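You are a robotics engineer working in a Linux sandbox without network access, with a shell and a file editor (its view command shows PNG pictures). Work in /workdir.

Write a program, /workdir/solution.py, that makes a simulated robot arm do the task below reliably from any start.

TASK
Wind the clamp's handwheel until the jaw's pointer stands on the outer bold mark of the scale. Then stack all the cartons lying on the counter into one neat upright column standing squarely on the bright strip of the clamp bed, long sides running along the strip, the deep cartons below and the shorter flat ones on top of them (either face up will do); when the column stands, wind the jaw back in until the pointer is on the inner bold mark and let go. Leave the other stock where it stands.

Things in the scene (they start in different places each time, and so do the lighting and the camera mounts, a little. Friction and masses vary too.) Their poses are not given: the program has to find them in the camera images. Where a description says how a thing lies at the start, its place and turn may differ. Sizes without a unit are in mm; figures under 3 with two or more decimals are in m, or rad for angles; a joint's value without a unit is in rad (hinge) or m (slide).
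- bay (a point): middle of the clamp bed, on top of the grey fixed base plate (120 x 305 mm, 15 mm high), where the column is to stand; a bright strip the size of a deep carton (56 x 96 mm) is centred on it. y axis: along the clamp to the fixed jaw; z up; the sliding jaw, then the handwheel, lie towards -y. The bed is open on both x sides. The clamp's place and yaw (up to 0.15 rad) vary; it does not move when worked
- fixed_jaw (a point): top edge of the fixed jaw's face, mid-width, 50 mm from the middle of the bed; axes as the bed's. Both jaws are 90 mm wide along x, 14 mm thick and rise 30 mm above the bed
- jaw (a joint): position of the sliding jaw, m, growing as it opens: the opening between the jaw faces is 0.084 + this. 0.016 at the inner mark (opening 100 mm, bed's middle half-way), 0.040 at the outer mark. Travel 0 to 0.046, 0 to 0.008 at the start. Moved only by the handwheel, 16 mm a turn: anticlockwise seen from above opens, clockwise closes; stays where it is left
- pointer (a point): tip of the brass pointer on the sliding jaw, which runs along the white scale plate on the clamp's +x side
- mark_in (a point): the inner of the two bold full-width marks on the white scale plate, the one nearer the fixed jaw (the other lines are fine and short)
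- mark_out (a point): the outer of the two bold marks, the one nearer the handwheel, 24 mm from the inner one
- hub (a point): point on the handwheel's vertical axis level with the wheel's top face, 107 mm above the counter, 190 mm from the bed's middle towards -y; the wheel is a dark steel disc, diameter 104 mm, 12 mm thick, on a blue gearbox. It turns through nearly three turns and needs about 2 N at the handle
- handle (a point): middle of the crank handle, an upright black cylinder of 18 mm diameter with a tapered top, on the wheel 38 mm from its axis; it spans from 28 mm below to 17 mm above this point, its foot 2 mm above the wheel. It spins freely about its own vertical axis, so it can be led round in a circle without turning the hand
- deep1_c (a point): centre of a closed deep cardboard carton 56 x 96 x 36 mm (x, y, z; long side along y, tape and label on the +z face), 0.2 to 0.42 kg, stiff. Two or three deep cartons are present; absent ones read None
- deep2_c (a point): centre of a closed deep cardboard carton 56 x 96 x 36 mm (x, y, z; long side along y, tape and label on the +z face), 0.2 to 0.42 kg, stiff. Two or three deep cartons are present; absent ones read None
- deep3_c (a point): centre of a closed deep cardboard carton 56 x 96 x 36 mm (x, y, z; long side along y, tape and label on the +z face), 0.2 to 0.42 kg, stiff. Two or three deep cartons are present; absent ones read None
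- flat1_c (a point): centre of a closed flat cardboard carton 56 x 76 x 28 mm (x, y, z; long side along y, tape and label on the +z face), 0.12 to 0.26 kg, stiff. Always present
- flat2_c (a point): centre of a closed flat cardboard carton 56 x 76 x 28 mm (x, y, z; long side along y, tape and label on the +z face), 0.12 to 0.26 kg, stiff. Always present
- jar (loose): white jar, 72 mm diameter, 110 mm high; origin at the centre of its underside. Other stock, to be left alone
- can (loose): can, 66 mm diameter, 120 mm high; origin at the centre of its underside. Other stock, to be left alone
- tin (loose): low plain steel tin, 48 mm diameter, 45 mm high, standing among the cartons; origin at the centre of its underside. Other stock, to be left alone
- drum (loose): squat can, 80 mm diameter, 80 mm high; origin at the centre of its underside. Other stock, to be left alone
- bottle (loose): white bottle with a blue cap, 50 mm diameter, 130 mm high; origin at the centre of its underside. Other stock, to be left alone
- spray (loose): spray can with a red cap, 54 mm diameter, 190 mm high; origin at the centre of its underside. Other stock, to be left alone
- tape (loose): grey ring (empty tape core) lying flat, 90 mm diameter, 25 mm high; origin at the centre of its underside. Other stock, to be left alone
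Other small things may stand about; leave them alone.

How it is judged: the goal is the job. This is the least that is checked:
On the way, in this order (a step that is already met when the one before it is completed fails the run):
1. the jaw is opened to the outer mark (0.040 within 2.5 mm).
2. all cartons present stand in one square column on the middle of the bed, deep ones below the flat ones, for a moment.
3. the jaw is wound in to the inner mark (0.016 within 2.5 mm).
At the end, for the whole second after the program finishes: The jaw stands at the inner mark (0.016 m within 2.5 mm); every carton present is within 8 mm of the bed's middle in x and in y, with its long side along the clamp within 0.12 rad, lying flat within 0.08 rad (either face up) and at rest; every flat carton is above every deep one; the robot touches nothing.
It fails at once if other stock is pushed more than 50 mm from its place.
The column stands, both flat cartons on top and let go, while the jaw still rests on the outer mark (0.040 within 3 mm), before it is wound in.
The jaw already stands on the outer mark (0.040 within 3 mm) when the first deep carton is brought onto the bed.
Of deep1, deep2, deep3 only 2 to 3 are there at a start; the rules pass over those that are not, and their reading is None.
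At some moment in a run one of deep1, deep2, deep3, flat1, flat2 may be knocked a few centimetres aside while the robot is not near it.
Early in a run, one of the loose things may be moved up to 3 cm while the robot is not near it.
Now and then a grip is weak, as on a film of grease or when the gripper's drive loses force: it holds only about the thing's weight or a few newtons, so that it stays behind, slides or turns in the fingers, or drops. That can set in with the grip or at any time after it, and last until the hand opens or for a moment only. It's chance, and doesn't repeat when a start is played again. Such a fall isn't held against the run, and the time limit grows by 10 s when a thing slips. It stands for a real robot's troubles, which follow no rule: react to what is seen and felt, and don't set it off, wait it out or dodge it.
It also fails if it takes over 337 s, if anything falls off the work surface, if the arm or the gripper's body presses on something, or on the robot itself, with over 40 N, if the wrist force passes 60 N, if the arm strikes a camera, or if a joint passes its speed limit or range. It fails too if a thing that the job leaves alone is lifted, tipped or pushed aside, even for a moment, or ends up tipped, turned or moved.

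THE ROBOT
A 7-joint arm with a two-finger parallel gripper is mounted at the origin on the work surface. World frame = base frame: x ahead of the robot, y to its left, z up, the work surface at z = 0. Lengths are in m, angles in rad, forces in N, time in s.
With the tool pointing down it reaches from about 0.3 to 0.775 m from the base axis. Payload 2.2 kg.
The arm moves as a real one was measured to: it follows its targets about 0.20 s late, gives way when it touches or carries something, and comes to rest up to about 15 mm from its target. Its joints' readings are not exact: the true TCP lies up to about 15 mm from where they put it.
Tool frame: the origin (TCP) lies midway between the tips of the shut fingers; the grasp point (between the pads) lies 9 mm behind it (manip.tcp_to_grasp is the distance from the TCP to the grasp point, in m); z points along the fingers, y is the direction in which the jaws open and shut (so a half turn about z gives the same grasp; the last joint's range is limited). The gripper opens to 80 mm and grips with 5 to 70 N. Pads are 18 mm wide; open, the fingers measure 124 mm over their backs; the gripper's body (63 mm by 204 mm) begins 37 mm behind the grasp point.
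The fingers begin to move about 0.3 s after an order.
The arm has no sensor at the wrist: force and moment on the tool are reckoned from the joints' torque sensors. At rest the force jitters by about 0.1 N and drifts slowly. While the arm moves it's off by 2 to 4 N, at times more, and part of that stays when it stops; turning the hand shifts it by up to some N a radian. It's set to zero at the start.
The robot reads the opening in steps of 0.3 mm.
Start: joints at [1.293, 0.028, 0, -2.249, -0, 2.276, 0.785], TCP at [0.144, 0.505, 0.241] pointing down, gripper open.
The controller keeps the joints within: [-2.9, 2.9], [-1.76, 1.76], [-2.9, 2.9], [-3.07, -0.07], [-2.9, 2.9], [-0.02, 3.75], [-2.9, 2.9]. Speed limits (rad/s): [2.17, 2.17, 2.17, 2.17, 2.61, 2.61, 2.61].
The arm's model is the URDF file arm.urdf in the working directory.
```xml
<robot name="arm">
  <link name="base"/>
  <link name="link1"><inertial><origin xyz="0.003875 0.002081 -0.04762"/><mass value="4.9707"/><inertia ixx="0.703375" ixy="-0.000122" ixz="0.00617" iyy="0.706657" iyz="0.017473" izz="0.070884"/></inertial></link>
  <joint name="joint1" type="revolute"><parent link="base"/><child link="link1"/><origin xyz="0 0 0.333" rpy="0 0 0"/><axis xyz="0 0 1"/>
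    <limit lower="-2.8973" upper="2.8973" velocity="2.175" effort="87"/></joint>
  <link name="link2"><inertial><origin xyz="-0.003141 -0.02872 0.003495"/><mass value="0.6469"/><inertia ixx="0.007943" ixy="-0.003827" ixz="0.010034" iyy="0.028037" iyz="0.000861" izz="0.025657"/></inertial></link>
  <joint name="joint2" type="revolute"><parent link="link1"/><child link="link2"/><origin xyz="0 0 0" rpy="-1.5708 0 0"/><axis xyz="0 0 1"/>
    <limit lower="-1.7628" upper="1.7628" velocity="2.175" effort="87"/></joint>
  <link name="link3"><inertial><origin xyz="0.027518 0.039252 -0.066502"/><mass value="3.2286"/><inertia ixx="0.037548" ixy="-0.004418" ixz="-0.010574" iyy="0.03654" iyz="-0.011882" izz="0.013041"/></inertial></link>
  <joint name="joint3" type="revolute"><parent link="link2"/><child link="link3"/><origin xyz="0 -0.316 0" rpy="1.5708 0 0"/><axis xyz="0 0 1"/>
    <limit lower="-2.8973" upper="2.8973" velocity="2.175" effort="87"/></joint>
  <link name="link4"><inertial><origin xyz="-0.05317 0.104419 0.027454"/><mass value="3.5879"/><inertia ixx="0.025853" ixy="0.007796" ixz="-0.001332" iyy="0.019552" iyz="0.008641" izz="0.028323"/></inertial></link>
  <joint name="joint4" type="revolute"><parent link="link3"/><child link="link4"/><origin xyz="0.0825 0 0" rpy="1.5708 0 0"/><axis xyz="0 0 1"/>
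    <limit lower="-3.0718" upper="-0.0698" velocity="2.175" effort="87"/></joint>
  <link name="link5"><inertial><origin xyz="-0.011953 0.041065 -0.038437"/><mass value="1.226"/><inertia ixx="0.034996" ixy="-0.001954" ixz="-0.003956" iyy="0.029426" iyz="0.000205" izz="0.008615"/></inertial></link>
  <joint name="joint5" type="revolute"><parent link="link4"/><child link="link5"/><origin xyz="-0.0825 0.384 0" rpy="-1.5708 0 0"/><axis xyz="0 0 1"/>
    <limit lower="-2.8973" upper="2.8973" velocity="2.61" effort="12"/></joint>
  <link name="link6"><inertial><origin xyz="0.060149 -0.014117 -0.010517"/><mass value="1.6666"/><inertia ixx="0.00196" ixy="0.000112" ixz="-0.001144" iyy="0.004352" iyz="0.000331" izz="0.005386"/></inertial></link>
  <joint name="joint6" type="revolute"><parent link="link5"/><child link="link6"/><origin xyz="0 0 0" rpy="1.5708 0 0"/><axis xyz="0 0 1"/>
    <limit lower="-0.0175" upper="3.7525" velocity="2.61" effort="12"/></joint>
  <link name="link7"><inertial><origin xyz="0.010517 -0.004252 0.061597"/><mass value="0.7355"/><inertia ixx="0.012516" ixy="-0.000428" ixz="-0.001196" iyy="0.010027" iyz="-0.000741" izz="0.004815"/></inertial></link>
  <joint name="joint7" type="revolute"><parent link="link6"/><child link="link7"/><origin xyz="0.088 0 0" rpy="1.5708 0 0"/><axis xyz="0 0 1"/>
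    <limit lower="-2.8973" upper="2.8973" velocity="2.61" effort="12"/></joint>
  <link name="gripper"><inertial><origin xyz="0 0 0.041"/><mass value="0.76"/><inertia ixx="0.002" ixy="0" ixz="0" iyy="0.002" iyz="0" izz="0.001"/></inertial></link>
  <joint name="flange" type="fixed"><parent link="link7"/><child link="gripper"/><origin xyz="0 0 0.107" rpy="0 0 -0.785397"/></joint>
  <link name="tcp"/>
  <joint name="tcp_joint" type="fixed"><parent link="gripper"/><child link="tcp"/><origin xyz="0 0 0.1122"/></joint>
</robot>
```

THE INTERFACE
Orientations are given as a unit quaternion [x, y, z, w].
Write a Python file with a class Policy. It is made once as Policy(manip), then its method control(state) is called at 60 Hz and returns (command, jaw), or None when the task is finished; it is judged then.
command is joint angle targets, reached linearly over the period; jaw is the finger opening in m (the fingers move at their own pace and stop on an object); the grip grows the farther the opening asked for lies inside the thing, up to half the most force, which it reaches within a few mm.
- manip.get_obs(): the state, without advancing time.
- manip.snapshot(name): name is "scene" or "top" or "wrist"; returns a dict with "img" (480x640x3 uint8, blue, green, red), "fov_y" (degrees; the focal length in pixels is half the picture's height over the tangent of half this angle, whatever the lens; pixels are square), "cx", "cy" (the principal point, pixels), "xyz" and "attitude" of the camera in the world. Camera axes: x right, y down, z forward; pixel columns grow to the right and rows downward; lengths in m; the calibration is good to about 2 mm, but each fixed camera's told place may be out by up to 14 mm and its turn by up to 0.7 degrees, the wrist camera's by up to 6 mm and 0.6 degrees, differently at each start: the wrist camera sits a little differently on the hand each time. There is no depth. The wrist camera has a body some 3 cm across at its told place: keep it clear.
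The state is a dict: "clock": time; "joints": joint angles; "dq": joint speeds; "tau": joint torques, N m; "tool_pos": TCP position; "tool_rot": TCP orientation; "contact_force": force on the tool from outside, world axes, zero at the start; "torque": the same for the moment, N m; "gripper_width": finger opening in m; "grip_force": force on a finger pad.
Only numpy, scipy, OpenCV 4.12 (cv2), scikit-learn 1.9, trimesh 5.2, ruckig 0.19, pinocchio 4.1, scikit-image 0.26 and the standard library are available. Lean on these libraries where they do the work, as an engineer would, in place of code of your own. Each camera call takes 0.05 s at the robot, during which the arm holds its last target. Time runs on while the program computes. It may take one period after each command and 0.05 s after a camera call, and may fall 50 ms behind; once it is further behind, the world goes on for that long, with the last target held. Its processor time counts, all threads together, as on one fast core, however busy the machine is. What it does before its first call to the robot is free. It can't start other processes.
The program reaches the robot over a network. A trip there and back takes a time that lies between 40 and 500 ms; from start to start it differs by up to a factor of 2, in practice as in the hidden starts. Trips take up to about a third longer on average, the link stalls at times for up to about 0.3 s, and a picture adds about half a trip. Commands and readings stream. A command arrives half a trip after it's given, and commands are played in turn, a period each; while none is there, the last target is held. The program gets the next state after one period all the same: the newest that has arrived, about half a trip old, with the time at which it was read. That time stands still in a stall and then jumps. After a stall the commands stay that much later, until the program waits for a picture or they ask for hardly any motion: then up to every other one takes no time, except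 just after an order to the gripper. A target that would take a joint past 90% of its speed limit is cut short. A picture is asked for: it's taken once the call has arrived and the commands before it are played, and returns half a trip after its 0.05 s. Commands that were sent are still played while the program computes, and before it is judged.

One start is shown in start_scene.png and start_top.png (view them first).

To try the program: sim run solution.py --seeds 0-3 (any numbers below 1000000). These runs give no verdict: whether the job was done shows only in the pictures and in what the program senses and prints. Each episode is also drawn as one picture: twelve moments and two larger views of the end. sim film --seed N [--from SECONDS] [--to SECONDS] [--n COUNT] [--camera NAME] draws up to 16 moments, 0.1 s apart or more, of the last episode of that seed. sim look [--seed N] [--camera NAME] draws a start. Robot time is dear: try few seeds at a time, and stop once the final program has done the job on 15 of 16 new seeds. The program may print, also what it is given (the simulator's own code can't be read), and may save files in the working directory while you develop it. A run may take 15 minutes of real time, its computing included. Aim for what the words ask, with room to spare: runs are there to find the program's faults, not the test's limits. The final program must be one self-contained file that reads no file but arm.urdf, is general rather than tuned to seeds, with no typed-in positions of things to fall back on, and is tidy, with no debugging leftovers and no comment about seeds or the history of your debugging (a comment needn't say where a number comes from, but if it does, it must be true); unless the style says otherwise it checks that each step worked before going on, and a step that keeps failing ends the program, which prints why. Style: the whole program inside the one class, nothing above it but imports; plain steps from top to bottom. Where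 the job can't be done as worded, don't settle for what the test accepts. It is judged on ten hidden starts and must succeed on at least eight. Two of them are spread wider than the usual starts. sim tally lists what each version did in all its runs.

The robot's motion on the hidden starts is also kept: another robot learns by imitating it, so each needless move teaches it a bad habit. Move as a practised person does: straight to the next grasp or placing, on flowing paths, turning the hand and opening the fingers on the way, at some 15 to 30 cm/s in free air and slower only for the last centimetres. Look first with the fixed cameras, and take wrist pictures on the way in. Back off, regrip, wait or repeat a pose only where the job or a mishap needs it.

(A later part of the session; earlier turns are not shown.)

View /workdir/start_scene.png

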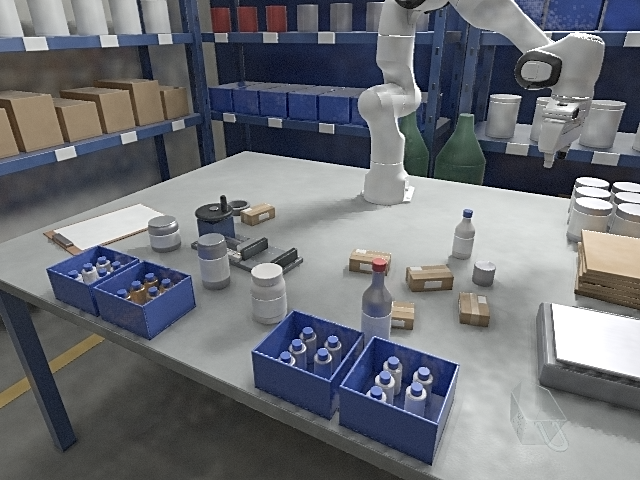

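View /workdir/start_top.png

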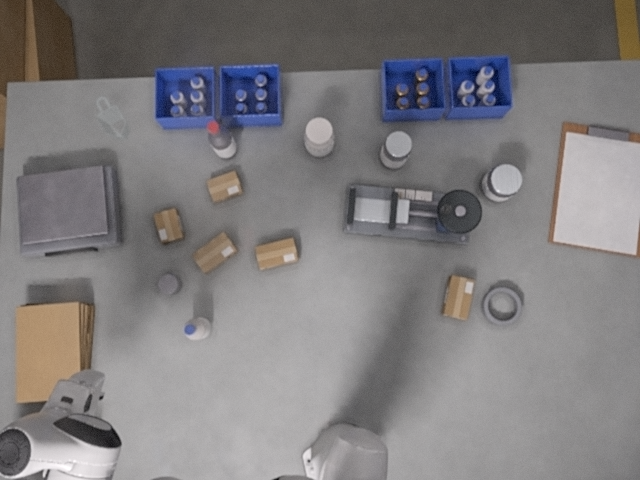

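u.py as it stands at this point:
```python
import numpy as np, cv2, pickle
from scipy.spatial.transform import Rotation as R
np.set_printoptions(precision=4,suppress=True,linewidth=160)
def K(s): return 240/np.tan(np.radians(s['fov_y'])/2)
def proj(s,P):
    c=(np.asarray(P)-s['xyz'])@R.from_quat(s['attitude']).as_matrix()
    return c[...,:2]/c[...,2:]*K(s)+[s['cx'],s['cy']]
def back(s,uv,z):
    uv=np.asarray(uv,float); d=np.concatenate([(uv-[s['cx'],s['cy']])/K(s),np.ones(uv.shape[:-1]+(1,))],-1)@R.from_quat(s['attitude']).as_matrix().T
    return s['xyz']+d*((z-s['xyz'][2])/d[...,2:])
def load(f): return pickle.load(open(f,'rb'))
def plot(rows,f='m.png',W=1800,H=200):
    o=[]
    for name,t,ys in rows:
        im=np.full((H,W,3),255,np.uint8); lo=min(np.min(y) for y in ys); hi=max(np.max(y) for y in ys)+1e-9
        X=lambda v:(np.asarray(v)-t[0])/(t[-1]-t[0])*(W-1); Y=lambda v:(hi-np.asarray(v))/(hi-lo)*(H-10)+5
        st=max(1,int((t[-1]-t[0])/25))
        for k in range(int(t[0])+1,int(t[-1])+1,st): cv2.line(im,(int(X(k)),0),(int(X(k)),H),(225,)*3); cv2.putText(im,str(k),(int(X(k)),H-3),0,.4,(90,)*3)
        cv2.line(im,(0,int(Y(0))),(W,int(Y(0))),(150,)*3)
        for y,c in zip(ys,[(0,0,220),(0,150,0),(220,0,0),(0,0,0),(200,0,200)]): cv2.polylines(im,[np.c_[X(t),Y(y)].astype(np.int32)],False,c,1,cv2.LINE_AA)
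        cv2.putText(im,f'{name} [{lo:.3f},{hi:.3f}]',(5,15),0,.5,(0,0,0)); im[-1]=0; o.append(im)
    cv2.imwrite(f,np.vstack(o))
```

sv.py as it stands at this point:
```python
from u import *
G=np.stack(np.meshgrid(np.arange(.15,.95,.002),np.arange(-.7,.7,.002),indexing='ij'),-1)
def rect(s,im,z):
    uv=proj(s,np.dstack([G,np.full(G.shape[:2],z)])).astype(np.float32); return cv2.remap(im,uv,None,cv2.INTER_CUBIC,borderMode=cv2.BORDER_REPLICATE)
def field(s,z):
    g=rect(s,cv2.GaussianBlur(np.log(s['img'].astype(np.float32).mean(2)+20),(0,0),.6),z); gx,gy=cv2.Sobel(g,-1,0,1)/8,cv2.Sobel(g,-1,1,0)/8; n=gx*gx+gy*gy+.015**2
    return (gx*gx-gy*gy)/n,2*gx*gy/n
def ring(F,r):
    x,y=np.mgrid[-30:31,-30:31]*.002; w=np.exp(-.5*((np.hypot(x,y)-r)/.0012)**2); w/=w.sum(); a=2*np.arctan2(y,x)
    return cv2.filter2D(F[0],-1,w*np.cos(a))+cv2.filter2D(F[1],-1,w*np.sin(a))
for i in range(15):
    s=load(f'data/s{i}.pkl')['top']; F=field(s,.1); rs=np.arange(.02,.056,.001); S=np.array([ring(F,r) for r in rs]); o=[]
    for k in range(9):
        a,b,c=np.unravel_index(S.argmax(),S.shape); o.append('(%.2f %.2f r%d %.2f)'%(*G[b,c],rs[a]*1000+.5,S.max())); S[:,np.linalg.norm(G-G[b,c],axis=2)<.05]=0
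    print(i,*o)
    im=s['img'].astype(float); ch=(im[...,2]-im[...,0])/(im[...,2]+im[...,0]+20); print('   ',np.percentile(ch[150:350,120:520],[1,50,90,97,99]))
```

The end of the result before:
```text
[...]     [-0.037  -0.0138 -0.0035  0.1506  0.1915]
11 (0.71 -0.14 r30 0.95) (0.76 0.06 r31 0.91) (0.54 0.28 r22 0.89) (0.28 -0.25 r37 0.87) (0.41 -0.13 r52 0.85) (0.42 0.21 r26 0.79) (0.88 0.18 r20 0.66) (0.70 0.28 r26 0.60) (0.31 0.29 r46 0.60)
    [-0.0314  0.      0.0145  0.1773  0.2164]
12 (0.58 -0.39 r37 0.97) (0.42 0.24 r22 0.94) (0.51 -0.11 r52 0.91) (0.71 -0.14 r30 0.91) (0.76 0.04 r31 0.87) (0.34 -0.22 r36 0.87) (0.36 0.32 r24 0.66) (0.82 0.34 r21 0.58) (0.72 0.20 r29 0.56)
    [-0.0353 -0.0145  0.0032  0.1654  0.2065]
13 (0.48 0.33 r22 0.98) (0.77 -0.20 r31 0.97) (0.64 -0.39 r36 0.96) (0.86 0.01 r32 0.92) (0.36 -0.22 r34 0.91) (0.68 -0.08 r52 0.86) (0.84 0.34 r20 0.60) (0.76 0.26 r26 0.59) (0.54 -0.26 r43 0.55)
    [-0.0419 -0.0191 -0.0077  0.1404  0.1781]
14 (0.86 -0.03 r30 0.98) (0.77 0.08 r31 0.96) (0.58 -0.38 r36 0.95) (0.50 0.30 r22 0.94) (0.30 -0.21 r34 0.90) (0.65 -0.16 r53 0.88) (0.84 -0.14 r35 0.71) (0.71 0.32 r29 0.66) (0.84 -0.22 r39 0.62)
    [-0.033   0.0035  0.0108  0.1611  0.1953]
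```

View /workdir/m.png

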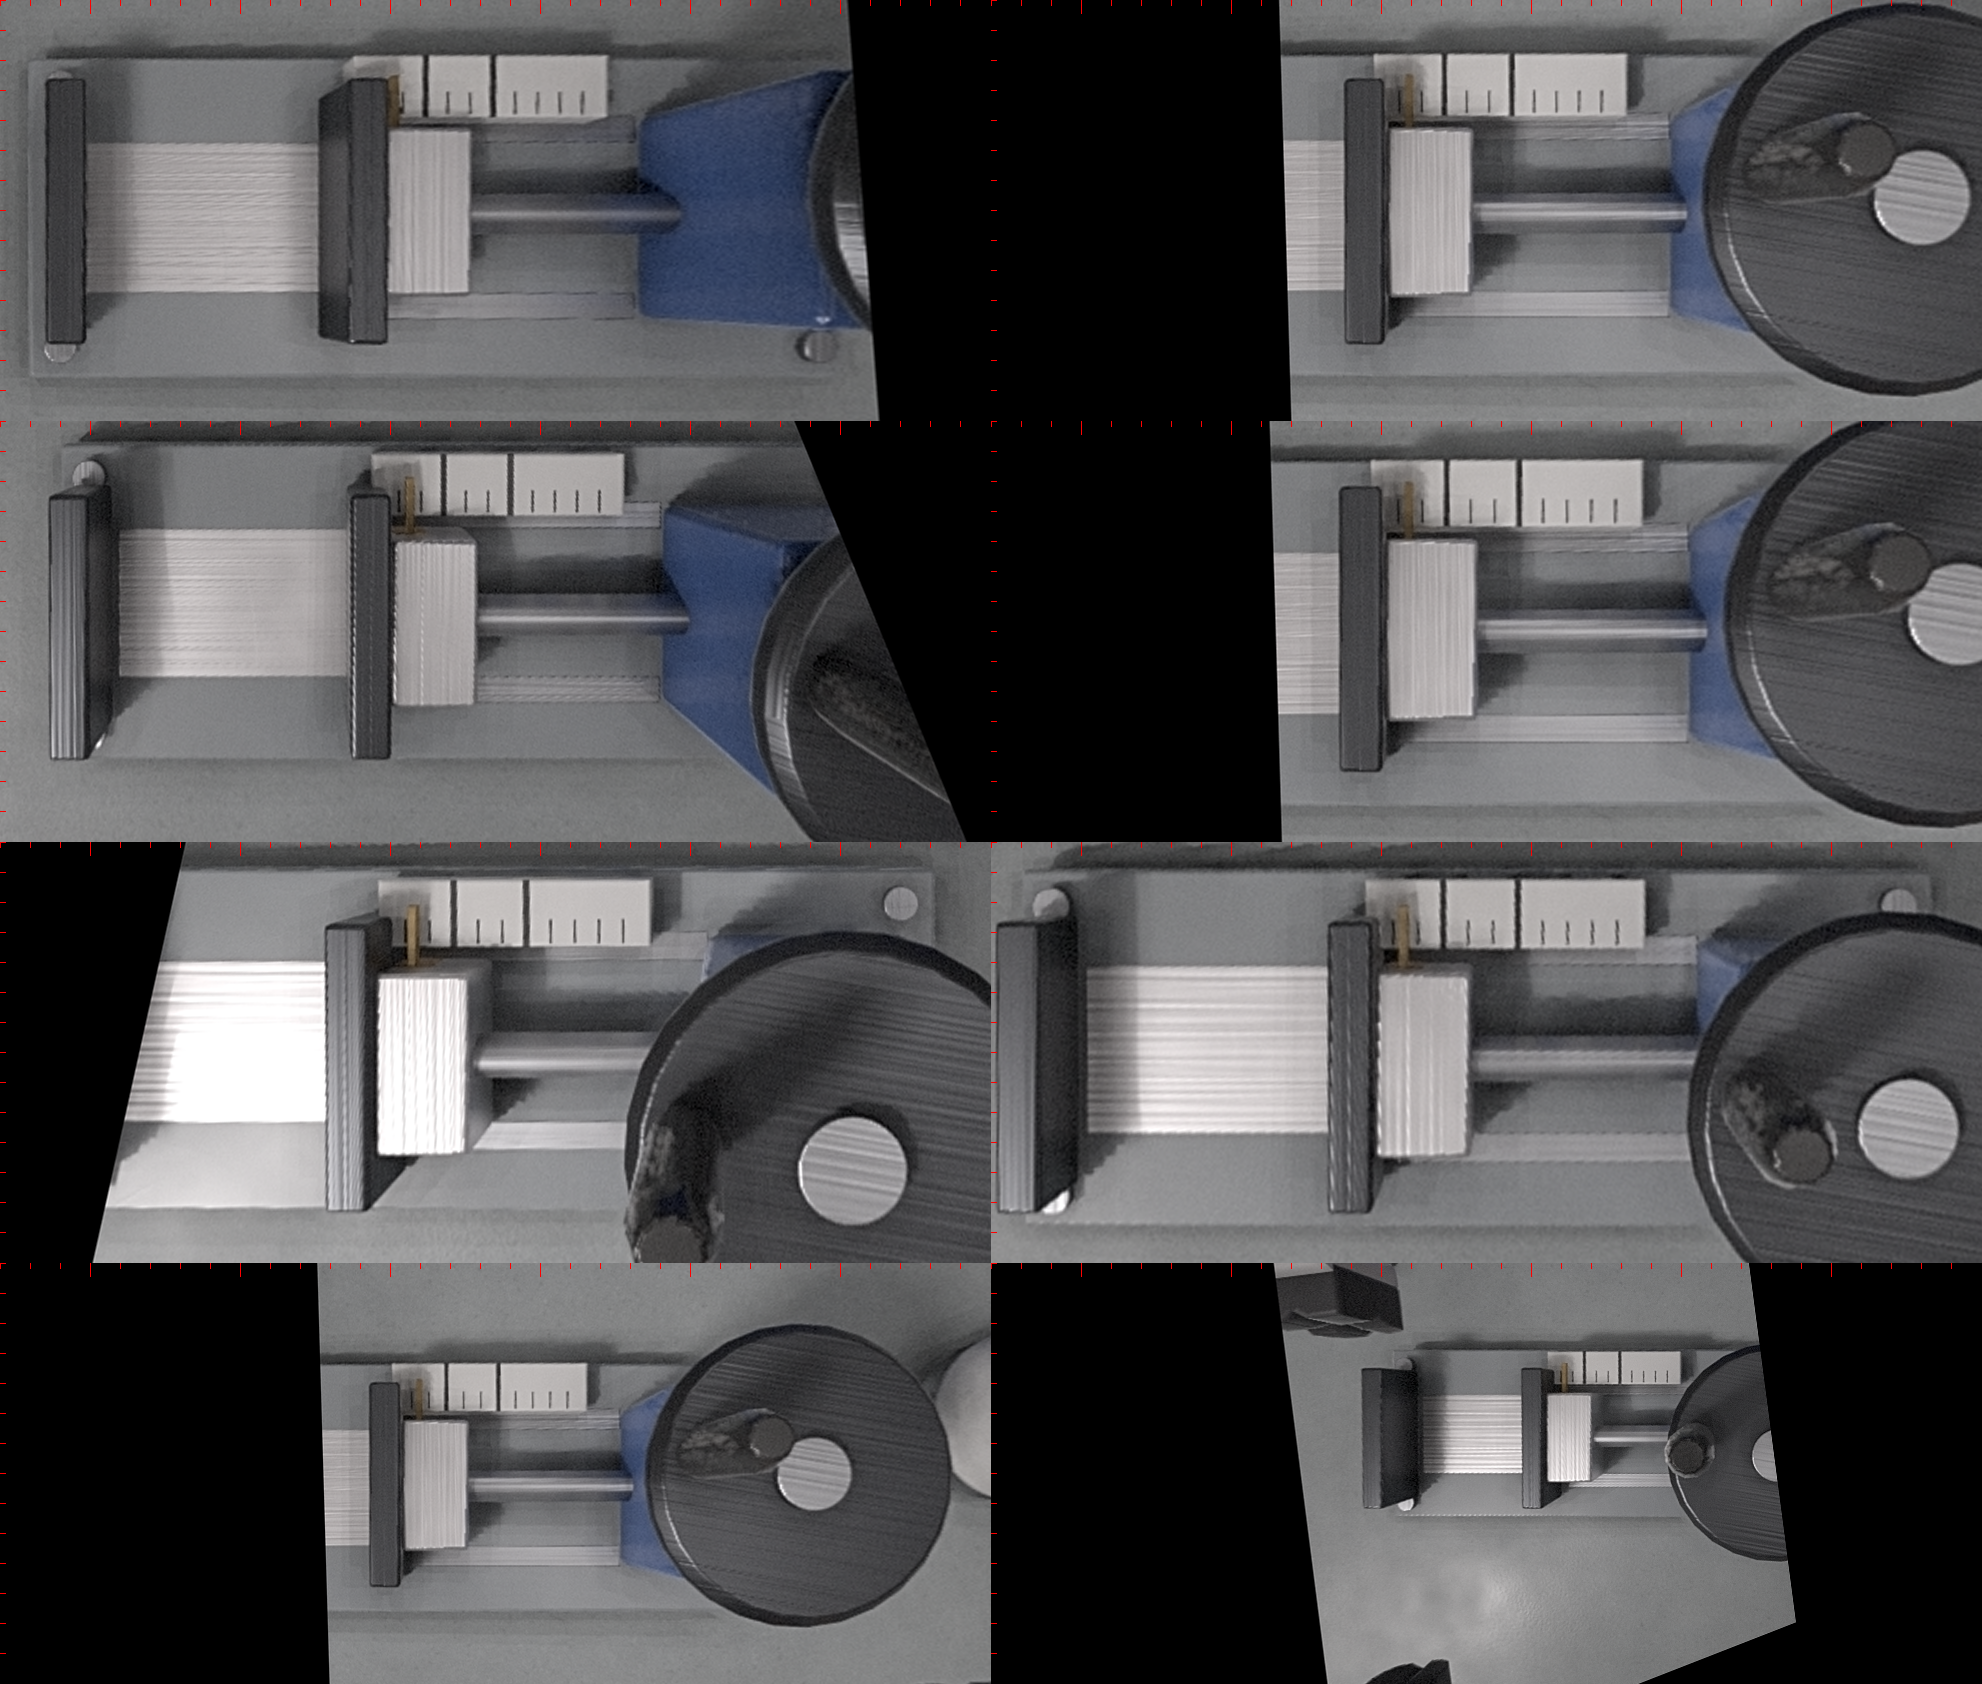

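```bash
cd /workdir; cat > fg.py <<'E'
from u import *
l,p=load('data/p1.pkl')
g=np.median([x['img'].astype(float).mean(2) for x in p[:20]],0)
s=p[0]; R0=(R.from_quat(s['st']['tool_rot']).inv()*R.from_quat(s['attitude'])*R.from_rotvec([.003,.0035,.0002])).as_matrix(); c=np.array([.078,-.013,-.0915])
def ray(u,v): return R0@[(u-s['cx'])/K(s),(v-s['cy'])/K(s),1]
def peak(a):
    d=np.gradient(a); i=d.argmax(); return i+.5*(d[i-1]-d[i+1])/(d[i-1]-2*d[i]+d[i+1])
for u in (178,190,200,212,552,565,585):
    v=380+peak(-g[380:400,u]); d=ray(u,v); print('top',u,round(v,1),c+d*(0-c[2])/d[2])
for v in range(394,480,5):
    u=200+peak(g[v,200:235]); d=ray(u,v); u2=530+peak(-g[v,530:570]); e=ray(u2,v)
    print(v,round(u,1),c+d*(-.0402-c[1])/d[1],round(u2,1),c+e*(.0402-c[1])/e[1])
print([x['st']['gripper_width'] for x in p[19:]])
for x in p[19:22]:
    a=x['img'].astype(float).mean(2)[426:432].mean(0); w=x['st']['gripper_width']; m=381; h=int(w*1970); print(w,m-h-12+peak(a[m-h-12:m-h+14]),m+h-14+peak(-a[m+h-14:m+h+12]))
w=np.array([(x[0]['clock'],x[0]['gripper_width'],x[0]['grip_force']) for x in l[-150::6]]); print(w.T)
d=load('data/s0.pkl')
cv2.imwrite('m.png',np.vstack([cv2.resize(np.dstack([g[370:]*1.6]*3).clip(0,255).astype(np.uint8),None,fx=3,fy=3),np.hstack([cv2.resize(d[k]['img'],None,fx=1.5,fy=1.5) for k in ('top','scene')])]))
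E
python fg.py
```

View /workdir/m.png

```text
top 178 391.4 [ 0.0052 -0.0498  0.    ]
top 190 390.6 [ 0.0054 -0.0468  0.    ]
top 200 390.7 [ 0.0053 -0.0444  0.    ]
top 212 390.9 [ 0.0053 -0.0414 -0.    ]
top 552 389.0 [0.0056 0.0428 0.    ]
top 565 388.8 [0.0057 0.046  0.    ]
top 585 388.8 [0.0057 0.0509 0.    ]
394 218.9 [ 0.0032 -0.0402  0.0015] 544.2 [ 0.0053  0.0402 -0.0015]
399 219.1 [ 0.0019 -0.0402  0.0012] 544.4 [ 0.0042  0.0402 -0.002 ]
404 220.0 [ 0.0001 -0.0402  0.0015] 543.9 [ 0.0029  0.0402 -0.0022]
409 218.6 [-0.0002 -0.0402 -0.0001] 546.4 [ 0.0026  0.0402 -0.0036]
414 217.2 [-0.0003 -0.0402 -0.0017] 543.4 [ 0.0004  0.0402 -0.0028]
419 206.0 [ 0.0059 -0.0402 -0.0104] 538.8 [-0.0024  0.0402 -0.0013]
424 222.2 [-0.0065 -0.0402  0.0017] 539.0 [-0.0035  0.0402 -0.0018]
429 222.6 [-0.008  -0.0402  0.0016] 538.4 [-0.005   0.0402 -0.002 ]
434 222.7 [-0.0093 -0.0402  0.0012] 539.4 [-0.0057  0.0402 -0.0029]
439 222.3 [-0.0102 -0.0402  0.0004] 539.2 [-0.007   0.0402 -0.0032]
444 221.8 [-0.011  -0.0402 -0.0005] 541.3 [-0.0073  0.0402 -0.0045]
449 220.9 [-0.0114 -0.0402 -0.0017] 543.3 [-0.0077  0.0402 -0.0057]
454 219.9 [-0.0118 -0.0402 -0.003 ] 545.3 [-0.008   0.0402 -0.0069]
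459 218.9 [-0.0121 -0.0402 -0.0042] 549.6 [-0.0075  0.0402 -0.009 ]
464 214.7 [-0.0099 -0.0402 -0.0079] 556.9 [-0.0059  0.0402 -0.012 ]
469 213.0 [-0.0097 -0.0402 -0.0096] 556.7 [-0.0071  0.0402 -0.0123]
474 213.8 [-0.0114 -0.0402 -0.0094] 558.5 [-0.0075  0.0402 -0.0133]
479 213.0 [-0.012  -0.0402 -0.0104] 561.5 [-0.0074  0.0402 -0.0147]
[0.080127, 0.056115, 0.018009, 0.000522]
0.080127 222.46423841059604 538.140099626401
0.056115 270.19393319700066 491.0068337129841
0.018009 349.8972888425443 416.085557299843
[[47.6417 47.7417 47.9667 48.0667 48.1667 48.275  48.3667 48.4667 48.5667 48.6667 48.7667 48.8667 48.9667 49.0667 49.3    49.4083 49.5    49.6    49.7
  49.8083 49.9    50.0083 50.1    50.2    50.3   ]
 [ 0.0561  0.0561  0.0561  0.0561  0.0561  0.0532  0.0452  0.0352  0.0253  0.0191  0.018   0.018   0.018   0.018   0.018   0.018   0.018   0.0159  0.007
   0.0008  0.0005  0.0005  0.0005  0.0005  0.0005]
 [ 0.      0.      0.      0.      0.      0.      0.      0.      0.      0.      0.      0.      0.      0.      0.      0.      0.      0.      0.
   0.      0.      0.      0.      0.      0.    ]]
```

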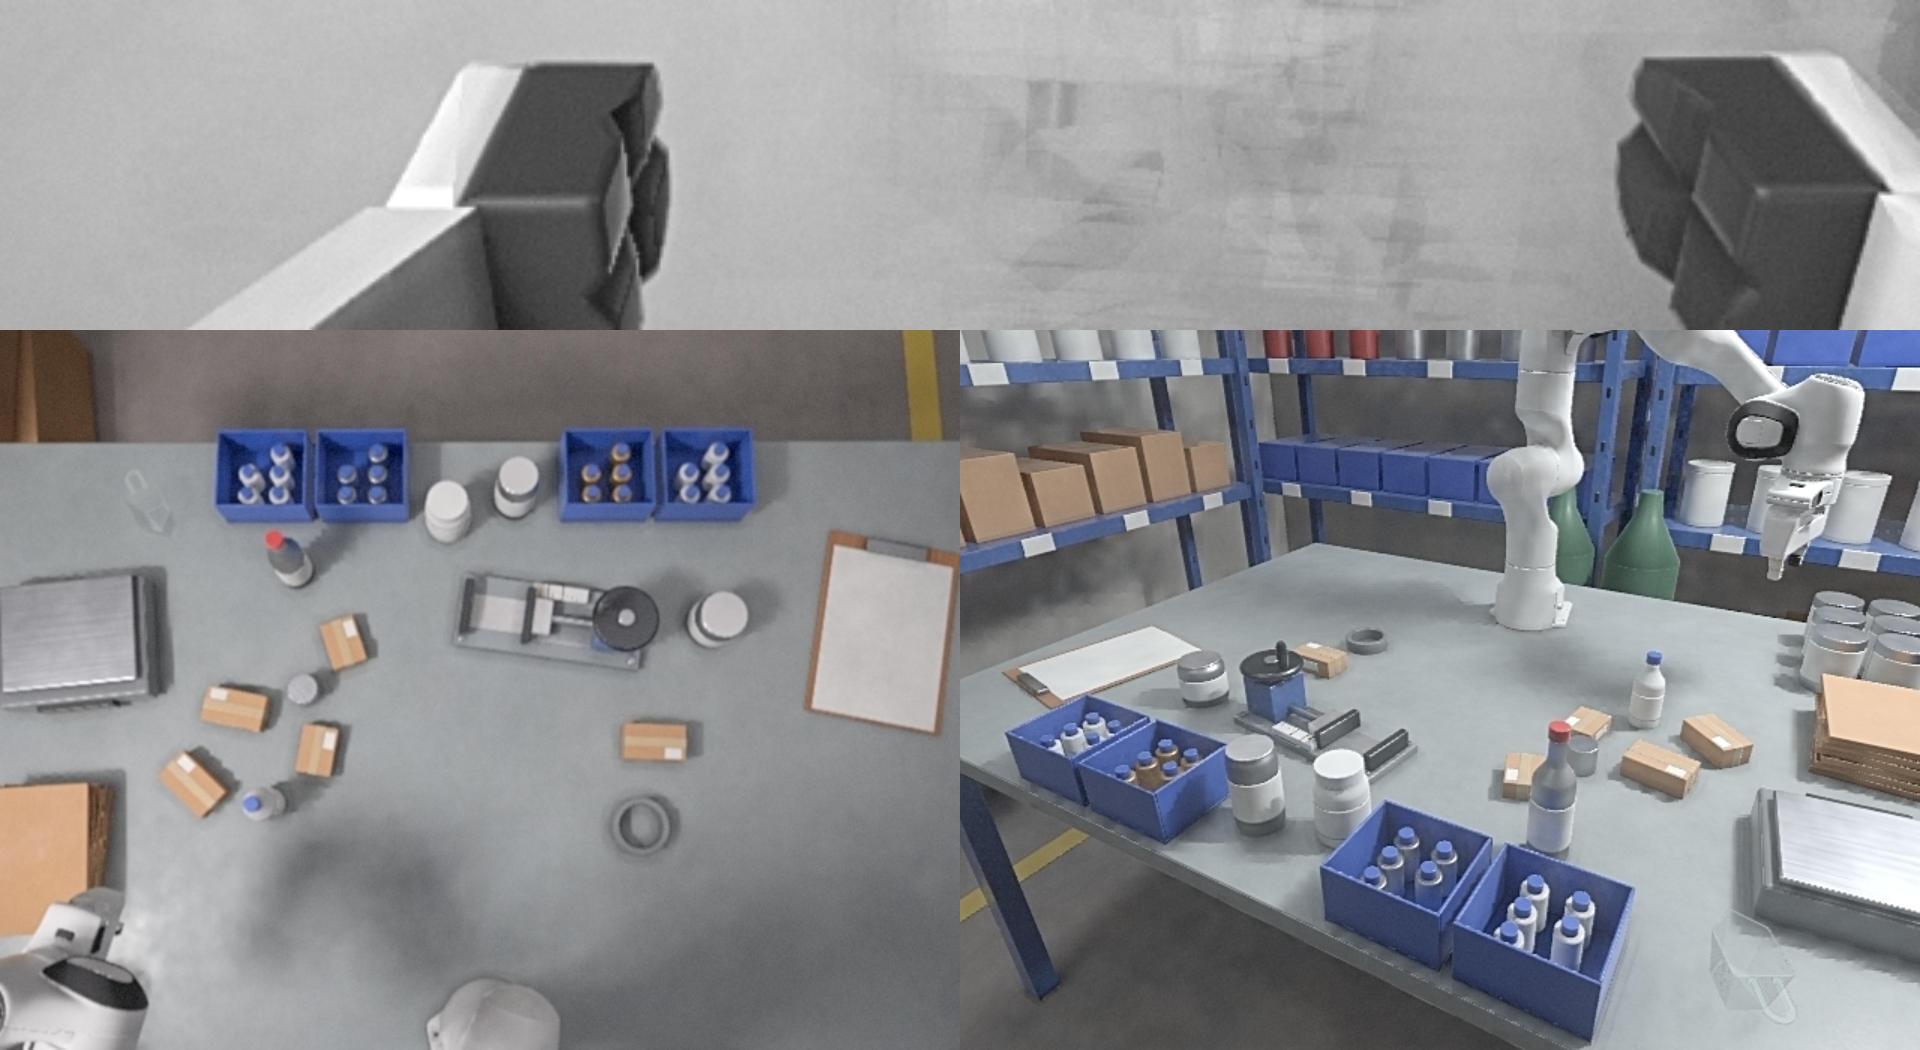

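```bash
cd /workdir; cat > solution.py <<'E'
from collections import deque
from itertools import product
from types import SimpleNamespace

import cv2
import numpy as np
import pinocchio as pin
from scipy.ndimage import convolve1d
from scipy.optimize import least_squares


class Policy:
    """Opens the clamp, stacks the cartons on its bed and closes it again.

    run() holds the job, step by step. Every step that moves the arm is a generator
    that yields one command a period.

    A frame is a pinocchio SE3; a pose is (x, y, z, roll, pitch, yaw). The hand frame lies
    at the TCP, with x towards the wrist camera, y along the jaws and z up the fingers.
    A carton's frame has x along its long side. The clamp's frame lies on the counter under
    the middle of the bed.
    """

    class Stop(Exception):
        """A step kept failing."""

    RATE = 60
    FAST, SLOW, GENTLE, TURN = 0.27, 0.10, 0.035, 1.2  # m/s, m/s, m/s, rad/s

    # The things. Sizes that the task doesn't give were measured in pictures.
    DEEP, FLAT = (0.096, 0.056, 0.036), (0.076, 0.056, 0.028)
    BED, HUB_Y, CRANK, HANDLE_Z, LEAD = 0.015, -0.190, 0.038, 0.137, 0.016
    INNER_MARK, OUTER_MARK = 0.016, 0.040
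    POINTER_Y = -0.056  # with the jaw at 0
    # Round stock: radius, height, and the radius and height of the circle seen from above.
    TAPE, DRUM = (0.045, 0.025, 0.0365, 0.025), (0.040, 0.080, 0.0365, 0.080)
    JAR_OR_CAN, TIN = (0.036, 0.120, 0.0305, 0.115), (0.024, 0.045, 0.023, 0.045)
    BOTTLE, SPRAY = (0.025, 0.130, 0.011, 0.124), (0.027, 0.190, 0.012, 0.182)

    # The arm's springs, and the friction and steady torque in its joints, as modelled here.
    JOINT_SPRING = np.diag([40.0, 30, 50, 25, 35, 25, 10])
    HAND_SPRING = np.diag([400.0, 400, 400, 15, 15, 15])
    FRICTION = np.array([0.45, 0.85, 0.5, 0.85, 0.5, 0.58, 0.39])
    BIAS = np.array([0.12, -1.05, 0, 0.65, 0, 0, -0.04])

    # What the pictures calibrate as the job goes on: joint offsets, the errors in the wrist
    # and top cameras' poses, and the clamp's x, y and yaw.
    JOINTS, WRIST, TOP, CLAMP = slice(0, 7), slice(7, 13), slice(13, 19), slice(19, 22)
    CALIBRATION_SPREAD = np.repeat([0.007, 0.003, 0.005, 0.008, 0.007, 0.1], [7, 3, 3, 3, 3, 3])

    # How far a fit may move a thing from its expected frame (x, y, z and turns about them).
    FIXED = np.array([0.0003, 0.0003, 0.0004, 0.002, 0.002, 0.0015])
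    LYING = np.array([0.02, 0.02, 0.0015, 0.008, 0.008, 0.2])
    HELD = np.array([0.01, 0.001, 0.005, 0.01, 0.1, 0.02])
    FREE = np.array([0.02, 0.02, 0.02, 0.2, 0.2, 0.2])

    CORNERS = np.array(list(product((-0.5, 0.5), repeat=3)))
    FLIP = pin.SE3(np.diag([1.0, -1, -1]), np.zeros(3))

    def __init__(self, manip):
        cv2.setNumThreads(1)
        self.manip = manip
        self.model = pin.buildModelFromUrdf("arm.urdf")
        self.data = self.model.createData()
        self.tcp, self.flange = self.model.getFrameId("tcp"), self.model.getFrameId("gripper")
        self.calibration = np.zeros(22)
        self.information = np.diag(self.CALIBRATION_SPREAD ** -2.0)
        self.loose, self.column, self.stock, self.bins = [], [], [], []
        self.jaw, self.handle_angle = 0.004, None
        self.opening, self.load = 0.08, 0.0
        self.trim, self.drag, self.assist = np.zeros(6), np.zeros(7), np.zeros(7)
        self.recent = deque(maxlen=36)
        self.force, self.clock = np.zeros(3), 0.0
        self.program = self.run()

    def control(self, state):
        self.state = state
        self.force += 0.2 * (state["contact_force"] - self.force)
        try:
            return next(self.program, None)
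        except self.Stop as reason:
            print(f"Stopped: {reason}")
            return None

    # ------------------------------------------------------------------ the job

    def run(self):
        self.look_around()
        yield from self.wind_to(self.OUTER_MARK, hand_yaw=0.0)
        yield from self.stack_cartons()
        yield from self.wind_to(self.INNER_MARK, hand_yaw=0.8)
        yield from self.rise(0.06)
        print(f"Done: {len(self.column)} cartons stacked, jaw at {1000 * self.jaw:.1f} mm.")

    def look_around(self):
        """Find the clamp, the cartons and the other stock, and calibrate the wrist camera."""
        self.q = np.array(self.state["joints"])
        self.pose = self.pose_of(self.hand_frame(self.q), 0.0)
        self.mount, self.fingers_seen = None, False
        top = self.picture("top")
        self.find_clamp(top)
        self.find_cartons(top)
        self.find_stock(top)
        self.see_fingers(self.picture("wrist"))

    def wind_to(self, mark, hand_yaw):
        """Crank the pointer onto a mark. hand_yaw keeps the scale in the wrist camera's view."""
        for _ in range(5):
            # Over the wheel, see where the pointer and the handle stand.
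            yaw = self.calibration[self.CLAMP][2] + hand_yaw
            view = self.clamp_frame().act(np.array([0.0, -0.17, 0.215]))
            yield from self.travel(np.r_[view, 0, 0, yaw], opening=0.056)
            picture = self.picture("wrist")
            self.see_fingers(picture)
            if not (self.see_clamp(picture, 0.03) and self.read_pointer(picture)):
                print("The scale can't be read from over the wheel.")
                continue
            self.see_handle(picture)

            # Take the handle.
            grasp = np.r_[self.handle_point(self.handle_angle), 0, 0, yaw]
            path = [(self.raised(grasp, 0.04), self.FAST), (grasp, self.SLOW)]
            if (yield from self.move(path, self.bump_guard(15))) and (yield from self.grip(0.018)):
                # Crank, then read the scale before letting go.
                for _ in range(3):
                    if not (yield from self.crank(2 * np.pi * (mark - self.jaw) / self.LEAD)):
                        break
                    picture = self.picture("wrist")
                    if not (self.see_clamp(picture, 0.008) and self.read_pointer(picture)):
                        break
                    if abs(self.jaw - mark) < 0.0008:
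                        yield from self.release(0.056)
                        return
            print("The winding was broken off; taking the handle again.")
            yield from self.release(0.056)
            yield from self.rise(0.04)
        raise self.Stop(f"the jaw could not be wound to {1000 * mark:.0f} mm")

    def stack_cartons(self):
        """Stack the deep cartons, then the flat ones, taking up again any that go astray."""
        mishaps = 0
        while self.loose:
            size = max(carton.size for carton in self.loose)
            carton = min((c for c in self.loose if c.size == size),
                         key=lambda c: np.linalg.norm(c.frame.translation - self.pose[:3]))
            plan = yield from self.pick(carton)
            if not (plan and (yield from self.place(carton, plan))):
                mishaps += 1
                if mishaps > 10:
                    raise self.Stop("picking and placing the cartons keeps failing")

    def pick(self, carton):
        """Grip a carton. Returns the plan for it, or None if it isn't in the hand."""
        # Look at it on the way in.
        if not carton.lost:
            plan = self.plan_grasp(carton)
            yield from self.travel(self.raised(plan.pick, 0.085), opening=plan.opening)
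            carton.lost = not self.see_carton(self.picture("wrist"), carton)
        if carton.lost:
            yield from self.recover(carton)
            return None
        plan = self.plan_grasp(carton)
        if plan.room < 0.001:
            raise self.Stop("there is no room for the hand to take a carton")

        # Come down around it; where room is tight, line up before going in.
        self.opening = plan.opening
        tight = plan.room < 0.012 or plan.opening < 0.08
        entry = self.raised(plan.pick, 0.045)
        entry[2] = self.safe_heights(entry[None], self.obstacles(), 0.015)[0]
        if tight or np.linalg.norm((entry - self.pose) * [1, 1, 0, 0.1, 0.1, 0.1]) > 0.015:
            yield from self.travel(entry, margin=0.012)
            yield from self.settle(0.002)
        path = [(entry, 0.2), (self.raised(plan.pick, 0.012), self.SLOW), (plan.pick, 0.06)]
        if not (yield from self.move(path, self.bump_guard(12))):
            print("The hand met something on its way down to a carton.")
            yield from self.rise(0.04)
            return None
        if not self.lies_flat(carton):
            yield from self.topple(carton, plan)
            return None
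        if not (yield from self.grip(carton.size[1])):
            print("The fingers missed a carton.")
            yield from self.release(plan.opening)
            return None
        return plan

    def place(self, carton, plan):
        """Carry the gripped carton to the column and set it down. Returns whether it stands."""
        held = self.hand_frame(self.state["joints"]).actInv(carton.frame)
        held = self.facing(held, pin.SE3.Identity())
        self.load = 3.0 if carton.size == self.DEEP else 1.9
        # The lowest carton goes in clear of the fixed jaw and closes up to it at the last.
        shy, height = (0.006, 0.05) if not self.column else (0.0, 0.03)

        def hand_at(rise, back):
            seat = self.seat(carton, len(self.column), rise, back)
            seat = self.facing(seat, self.frame_of(plan.place))
            return self.pose_of(seat * held.inverse(), plan.place[5])

        def dropped():
            return self.state["gripper_width"] < 0.05

        # Carry it over, and see how it sits in the fingers by then.
        seen = None
        if (yield from self.travel(hand_at(height, shy), load=(carton, held), stop=dropped)):
            seen = self.see_held(self.picture("wrist"), carton, held)
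        if seen is not None:
            held = seen
            room = self.clearance(hand_at(0, 0)[None], self.obstacles(carton), self.hand_boxes())
        if not dropped() and (seen is None or room[0] < min(0.003, plan.room / 2)):
            print("A carton has shifted in the fingers; putting it back to grip it afresh.")
            yield from self.put_back(carton, held, plan, dropped)
        elif not dropped():
            # Lower it, lined up before it touches.
            bumped = self.bump_guard(9)
            path = [(hand_at(0.016, shy), self.SLOW), (hand_at(0.005, shy / 8), self.GENTLE)]
            if (yield from self.move(path, lambda: dropped() or bumped())):
                yield from self.settle(0.001)
                self.load = 0.0
                yield from self.move([(hand_at(-0.002, shy / 8), self.GENTLE)], trim=False)

        # Let go, and see that it stands where it should.
        self.load = 0.0
        carton.frame = self.hand_frame(self.state["joints"]) * held
        if dropped():
            print("A carton slipped out of the fingers.")
            carton.lost = True
        yield from self.release(0.08 if self.over_bed(carton) else plan.opening, carton)
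        if not carton.lost and self.see_seated(self.picture("wrist"), carton, len(self.column)):
            self.loose.remove(carton)
            self.column.append(carton)
            return True
        yield from self.recover(carton)
        return carton in self.column

    # ------------------------------------------------------------------ mishaps

    def put_back(self, carton, held, plan, dropped):
        """Set a badly held carton down where it came from."""
        above = self.raised(plan.pick, 0.06)
        if (yield from self.travel(above, load=(carton, held), stop=dropped, margin=0.05)):
            bumped = self.bump_guard(10)
            yield from self.move([(plan.pick, 0.06)], lambda: dropped() or bumped())

    def recover(self, carton):
        """Find a carton that has gone astray, and check the column if it fell near it."""
        carton.lost = True
        spot = carton.frame.translation[:2].copy()
        if np.linalg.norm(spot - self.clamp_frame().translation[:2]) < 0.16:
            level = len(self.column)
            yaw = self.calibration[self.CLAMP][2] + np.copysign(np.pi / 2, self.pose[5])
            yield from self.travel(np.r_[self.seat(carton, level, 0.11).translation, 0, 0, yaw])
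            picture = self.picture("wrist")
            if self.see_seated(picture, carton, level):
                carton.lost = False
                self.loose.remove(carton)
                self.column.append(carton)
                return
            carton.lost = not self.see_carton(picture, carton)
            covered = not carton.lost and self.over_bed(carton)
            while self.column and not covered and not self.see_seated(
                    picture, self.column[-1], len(self.column) - 1):
                print("The column's top carton has been knocked out of place.")
                fallen = self.column.pop()
                self.loose.append(fallen)
                fallen.lost = not self.see_carton(picture, fallen)
                covered = not fallen.lost and self.over_bed(fallen)
        else:
            yield from self.travel(np.r_[spot, max(0.14, self.pose[2]), 0, 0, self.pose[5]])
            carton.lost = not self.see_carton(self.picture("wrist"), carton)

        # Failing that, swing the arm out of the top camera's way.
        for side in np.copysign(1.0, self.pose[1]) * np.array([1, -1]):
            if any(c.lost for c in self.loose):
                bearing = np.arctan2(self.pose[1], self.pose[0])
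                arc = [(np.array([0.45 * np.cos(a), 0.45 * np.sin(a), 0.27, 0, 0, a]), self.FAST)
                       for a in np.linspace(bearing, 1.3 * side, 4)[1:]]
                up = self.raised(self.pose, max(0.0, 0.25 - self.pose[2]))
                yield from self.move([(up, self.FAST)] + arc)
                self.survey(self.picture("top"))
        if any(c.lost for c in self.loose):
            raise self.Stop("a carton that went astray can't be found")

    def topple(self, carton, plan):
        """With the open fingers around a carton that stands on edge, tip it onto its face."""
        print("A carton stands on edge; tipping it over.")
        across = self.frame_of(self.pose).rotation[:, 1]
        reach = np.outer([1, -1], np.r_[0.085 * across[:2], 0.014, 0, 0, 0])
        room = [self.clearance(self.pose + np.outer([0.5, 1], way), self.obstacles(carton),
                               self.hand_boxes()).min() for way in reach]
        if max(room) < 0.005:
            raise self.Stop("there is no room to tip over a carton that stands on edge")
        way = reach[np.argmax(room)]
        yield from self.move([(self.pose + way, 0.08)], self.bump_guard(12))
        carton.frame.translation += 0.7 * way[:3]
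        yield from self.recover(carton)

    # ------------------------------------------------------------------ the hand

    def grip(self, width):
        """Shut the fingers. Returns whether they hold something of the given width."""
        self.opening = 0.0
        firm = 0
        for tick in range(2 * self.RATE):
            yield self.command(self.pose, trim=tick < 20)
            firm = firm + 1 if self.state["grip_force"] > 0.5 else 0
            if firm > 5:
                break
        return abs(self.state["gripper_width"] - width) < 0.005

    def release(self, opening, carton=None):
        """Open the fingers; while they get going, survey the counter from above."""
        self.opening = opening
        yield self.command(self.pose, trim=False)
        if any(c is not carton for c in self.loose):
            self.survey(self.picture("top"), carton)
        for _ in range(2 * self.RATE):
            yield self.command(self.pose, trim=False)
            if self.state["gripper_width"] > opening - 0.006:
                return
        raise self.Stop("the fingers don't open")

    def crank(self, turn):
        """Lead the handle round by an angle. Returns whether it stayed in the fingers."""
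        bumped = self.bump_guard(25)
        steps = int(abs(turn) / 3.6 * self.RATE) + 2
        angles = self.smooth(self.handle_angle + np.linspace(0, turn, steps), 36)
        for angle in np.r_[angles, np.full(12, angles[-1])]:
            yield self.command(np.r_[self.handle_point(angle), self.pose[3:]], trim=False)
            if self.state["gripper_width"] < 0.012 or bumped():
                self.handle_angle = None
                return False
        self.jaw += self.LEAD * turn / (2 * np.pi)
        self.handle_angle = angles[-1]
        return True

    # ------------------------------------------------------------------ planning

    def plan_grasp(self, carton):
        """Choose the plainest grasp that leaves room both at the carton and at the column.

        Where stock stands close, the hand takes the carton off-centre, leans, or opens less.
        """
        frame, size = self.upright(carton)
        seat = self.seat(carton, len(self.column))
        points = self.obstacles(carton)
        near = [points[np.linalg.norm(points[:, :2] - f.translation[:2], axis=1) < 0.24]
                for f in (frame, seat)]
        own_top = np.c_[np.linspace(-0.5, 0.5, 13) * size[0], np.zeros(13), [size[2] / 2] * 13]
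        headings = [self.pose_of(frame * self.turn(a), self.mid_yaw(frame))[5] for a in (0, np.pi)]
        bed_yaw = self.calibration[self.CLAMP][2]
        depth = min(0.025, size[2] - 0.009) if self.lies_flat(carton) else 0.014
        shifts = [s for s in np.arange(-0.032, 0.033, 0.008) if abs(s) < size[0] / 2 - 0.012]
        options = []
        for end, side, shift, lean, shallow, opening in product(
                (0, 1), (1, -1), shifts, np.arange(-4, 5) * 0.17, (0, 0.006), (0.08, 0.069)):
            turning = (abs(headings[end] - self.pose[5])
                       + abs(headings[end] - bed_yaw - side * np.pi / 2))
            cost = (0.6 * turning + (side < 0) + 100 * abs(shift) + 2500 * shift ** 2
                    + 7 * abs(lean) + 150 * shallow + 1.5 * (opening < 0.08))
            options.append((cost, end, side, shift, lean, shallow, opening))

        judged = {}

        def judge(site, half_turns, shift, lean, shallow, opening):
            """The hand's pose at the carton (site 0) or the column (site 1), and its room."""
            key = site, half_turns, shift, lean, shallow, opening
            if key not in judged:
                local = np.array([shift, 0, size[2] / 2 - depth + shallow, 0, lean, 0])
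                hand = (frame, seat)[site] * self.turn(np.pi * half_turns) * self.frame_of(local)
                pose, boxes = self.pose_of(hand, self.mid_yaw(hand)), self.hand_boxes(opening)
                room = self.clearance(pose[None], near[site], boxes)[0]
                if room > 0 and (self.clearance(local[None], own_top, boxes[:3])[0] < 0.004
                                 or not self.reachable(pose, boxes)):
                    room = -0.1
                judged[key] = pose, room
            return judged[key]

        def penalty(room):
            return 500 * max(0, 0.014 - room) + 3000 * max(0, 0.006 - room)

        best = SimpleNamespace(cost=np.inf)
        for cost, end, side, *grasp, opening in sorted(options):
            if cost >= best.cost:
                break
            pick, room = judge(0, end, *grasp, opening)
            if cost + penalty(room) < best.cost:
                place, room_there = judge(1, side < 0, *grasp, 0.08)
                room = min(room, room_there) if self.lies_flat(carton) else room
                if cost + penalty(room) < best.cost:
                    best = SimpleNamespace(cost=cost + penalty(room), pick=pick, place=place,
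                                           opening=opening, room=room)
        return best

    def reachable(self, pose, boxes):
        """Whether the arm can take this pose within its joint ranges, clear of the counter."""
        q = np.array([np.arctan2(pose[1], pose[0]), 0.4, 0, -2.0, 0, 2.4, 0])
        q[6] = q[0] + np.pi / 4 - pose[5]
        q = self.solve(pose, q, 10)
        hand = self.frame_of(pose)
        corners = (boxes[:, None, :3] + 2 * self.CORNERS * boxes[:, None, 3:]).reshape(-1, 3)
        return (np.linalg.norm(self.hand_frame(q).translation - pose[:3]) < 0.001
                and np.all(q > self.model.lowerPositionLimit + 0.12)
                and np.all(q < self.model.upperPositionLimit - 0.12)
                and self.moved(hand, corners)[:, 2].min() > 0.003)

    def hand_boxes(self, opening=0.08):
        """Body, camera, wrist and fingers as boxes (centre, half sizes) in the hand frame."""
        boxes = [(0, 0, 0.091, 0.0315, 0.102, 0.045), (0.06, 0.01, 0.135, 0.037, 0.025, 0.065),
                 (0, 0, 0.215, 0.055, 0.055, 0.08)]
        for side, (low, high, thick) in product((-1, 1), [(0, 0.02, 0.015), (0.02, 0.046, 0.022)]):
            boxes.append((0, side * (opening + thick) / 2, (low + high) / 2,
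                          0.0105, thick / 2, (high - low) / 2))
        return np.array(boxes)

    def obstacles(self, without=None):
        """Points on the surface of all that stands on the counter."""
        clamp = self.clamp_frame()
        rims = [self.circle(np.r_[s.xy, s.kind[1]], s.kind[0], 20) for s in self.stock] + self.bins
        rims.append(self.circle(clamp.act(np.array([0, self.HUB_Y, 0.107])), 0.052, 24))
        rims.append(self.circle(clamp.act(np.array([0, self.HUB_Y, 0.154])), 0.047, 20)
                    if self.handle_angle is None else
                    self.circle(np.r_[self.handle_point(self.handle_angle)[:2], 0.154], 0.009, 6))
        boxes = [(clamp * frame, size) for frame, size in self.clamp_boxes()]
        boxes += [self.upright(c) for c in self.loose + self.column if c is not without]
        for frame, size in boxes:
            top = self.CORNERS[[1, 3, 7, 5, 1]] * size
            rims.append(self.moved(frame, self.outline(top, top[0], 0.014)[:, :3]))
        rims = np.vstack(rims)
        points = np.vstack([rims - [0, 0, drop] for drop in np.arange(0, 0.18, 0.025)])
        return points[points[:, 2] > 0.012]

    def clearance(self, poses, points, boxes):
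        """For each hand pose, the least distance from its boxes to the points."""
        least = np.full(len(poses), 0.05)
        for i, pose in enumerate(poses):
            local = self.moved(self.frame_of(pose).inverse(), points)
            local = local[(np.abs(local[:, 0] - 0.02) < 0.13) & (np.abs(local[:, 1]) < 0.15)]
            if len(local):
                gap = np.abs(local.T[:, None] - boxes.T[:3, :, None]) - boxes.T[3:, :, None]
                outside = np.sqrt((np.maximum(gap, 0) ** 2).sum(0).min())
                least[i] = outside if outside > 0 else gap.max(0).min()
        return least

    def safe_heights(self, poses, points, margin, boxes=None):
        """For each hand pose, the least height from its own upwards that clears the points."""
        boxes = self.hand_boxes() if boxes is None else boxes
        heights = poses[:, 2].copy()
        blocked = self.clearance(poses, points, boxes) < margin
        trial = self.raised(poses[blocked], 0.256)
        for step in 0.256 / 2 ** np.arange(1, 7):
            free = self.clearance(self.raised(trial, -step), points, boxes) >= margin
            trial[free, 2] -= step
        heights[blocked] = trial[:, 2]
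        return heights

    # ------------------------------------------------------------------ moving

    def travel(self, goal, opening=None, load=None, stop=None, margin=0.028):
        """Arch over whatever is in the way to a pose, or as near above it as is safe."""
        boxes = np.vstack([self.hand_boxes()[:3], (0, 0, 0.023, 0.0105, 0.06, 0.023)])
        points = self.obstacles(load and load[0])
        if load:
            corners = self.moved(load[1], self.CORNERS * load[0].size)
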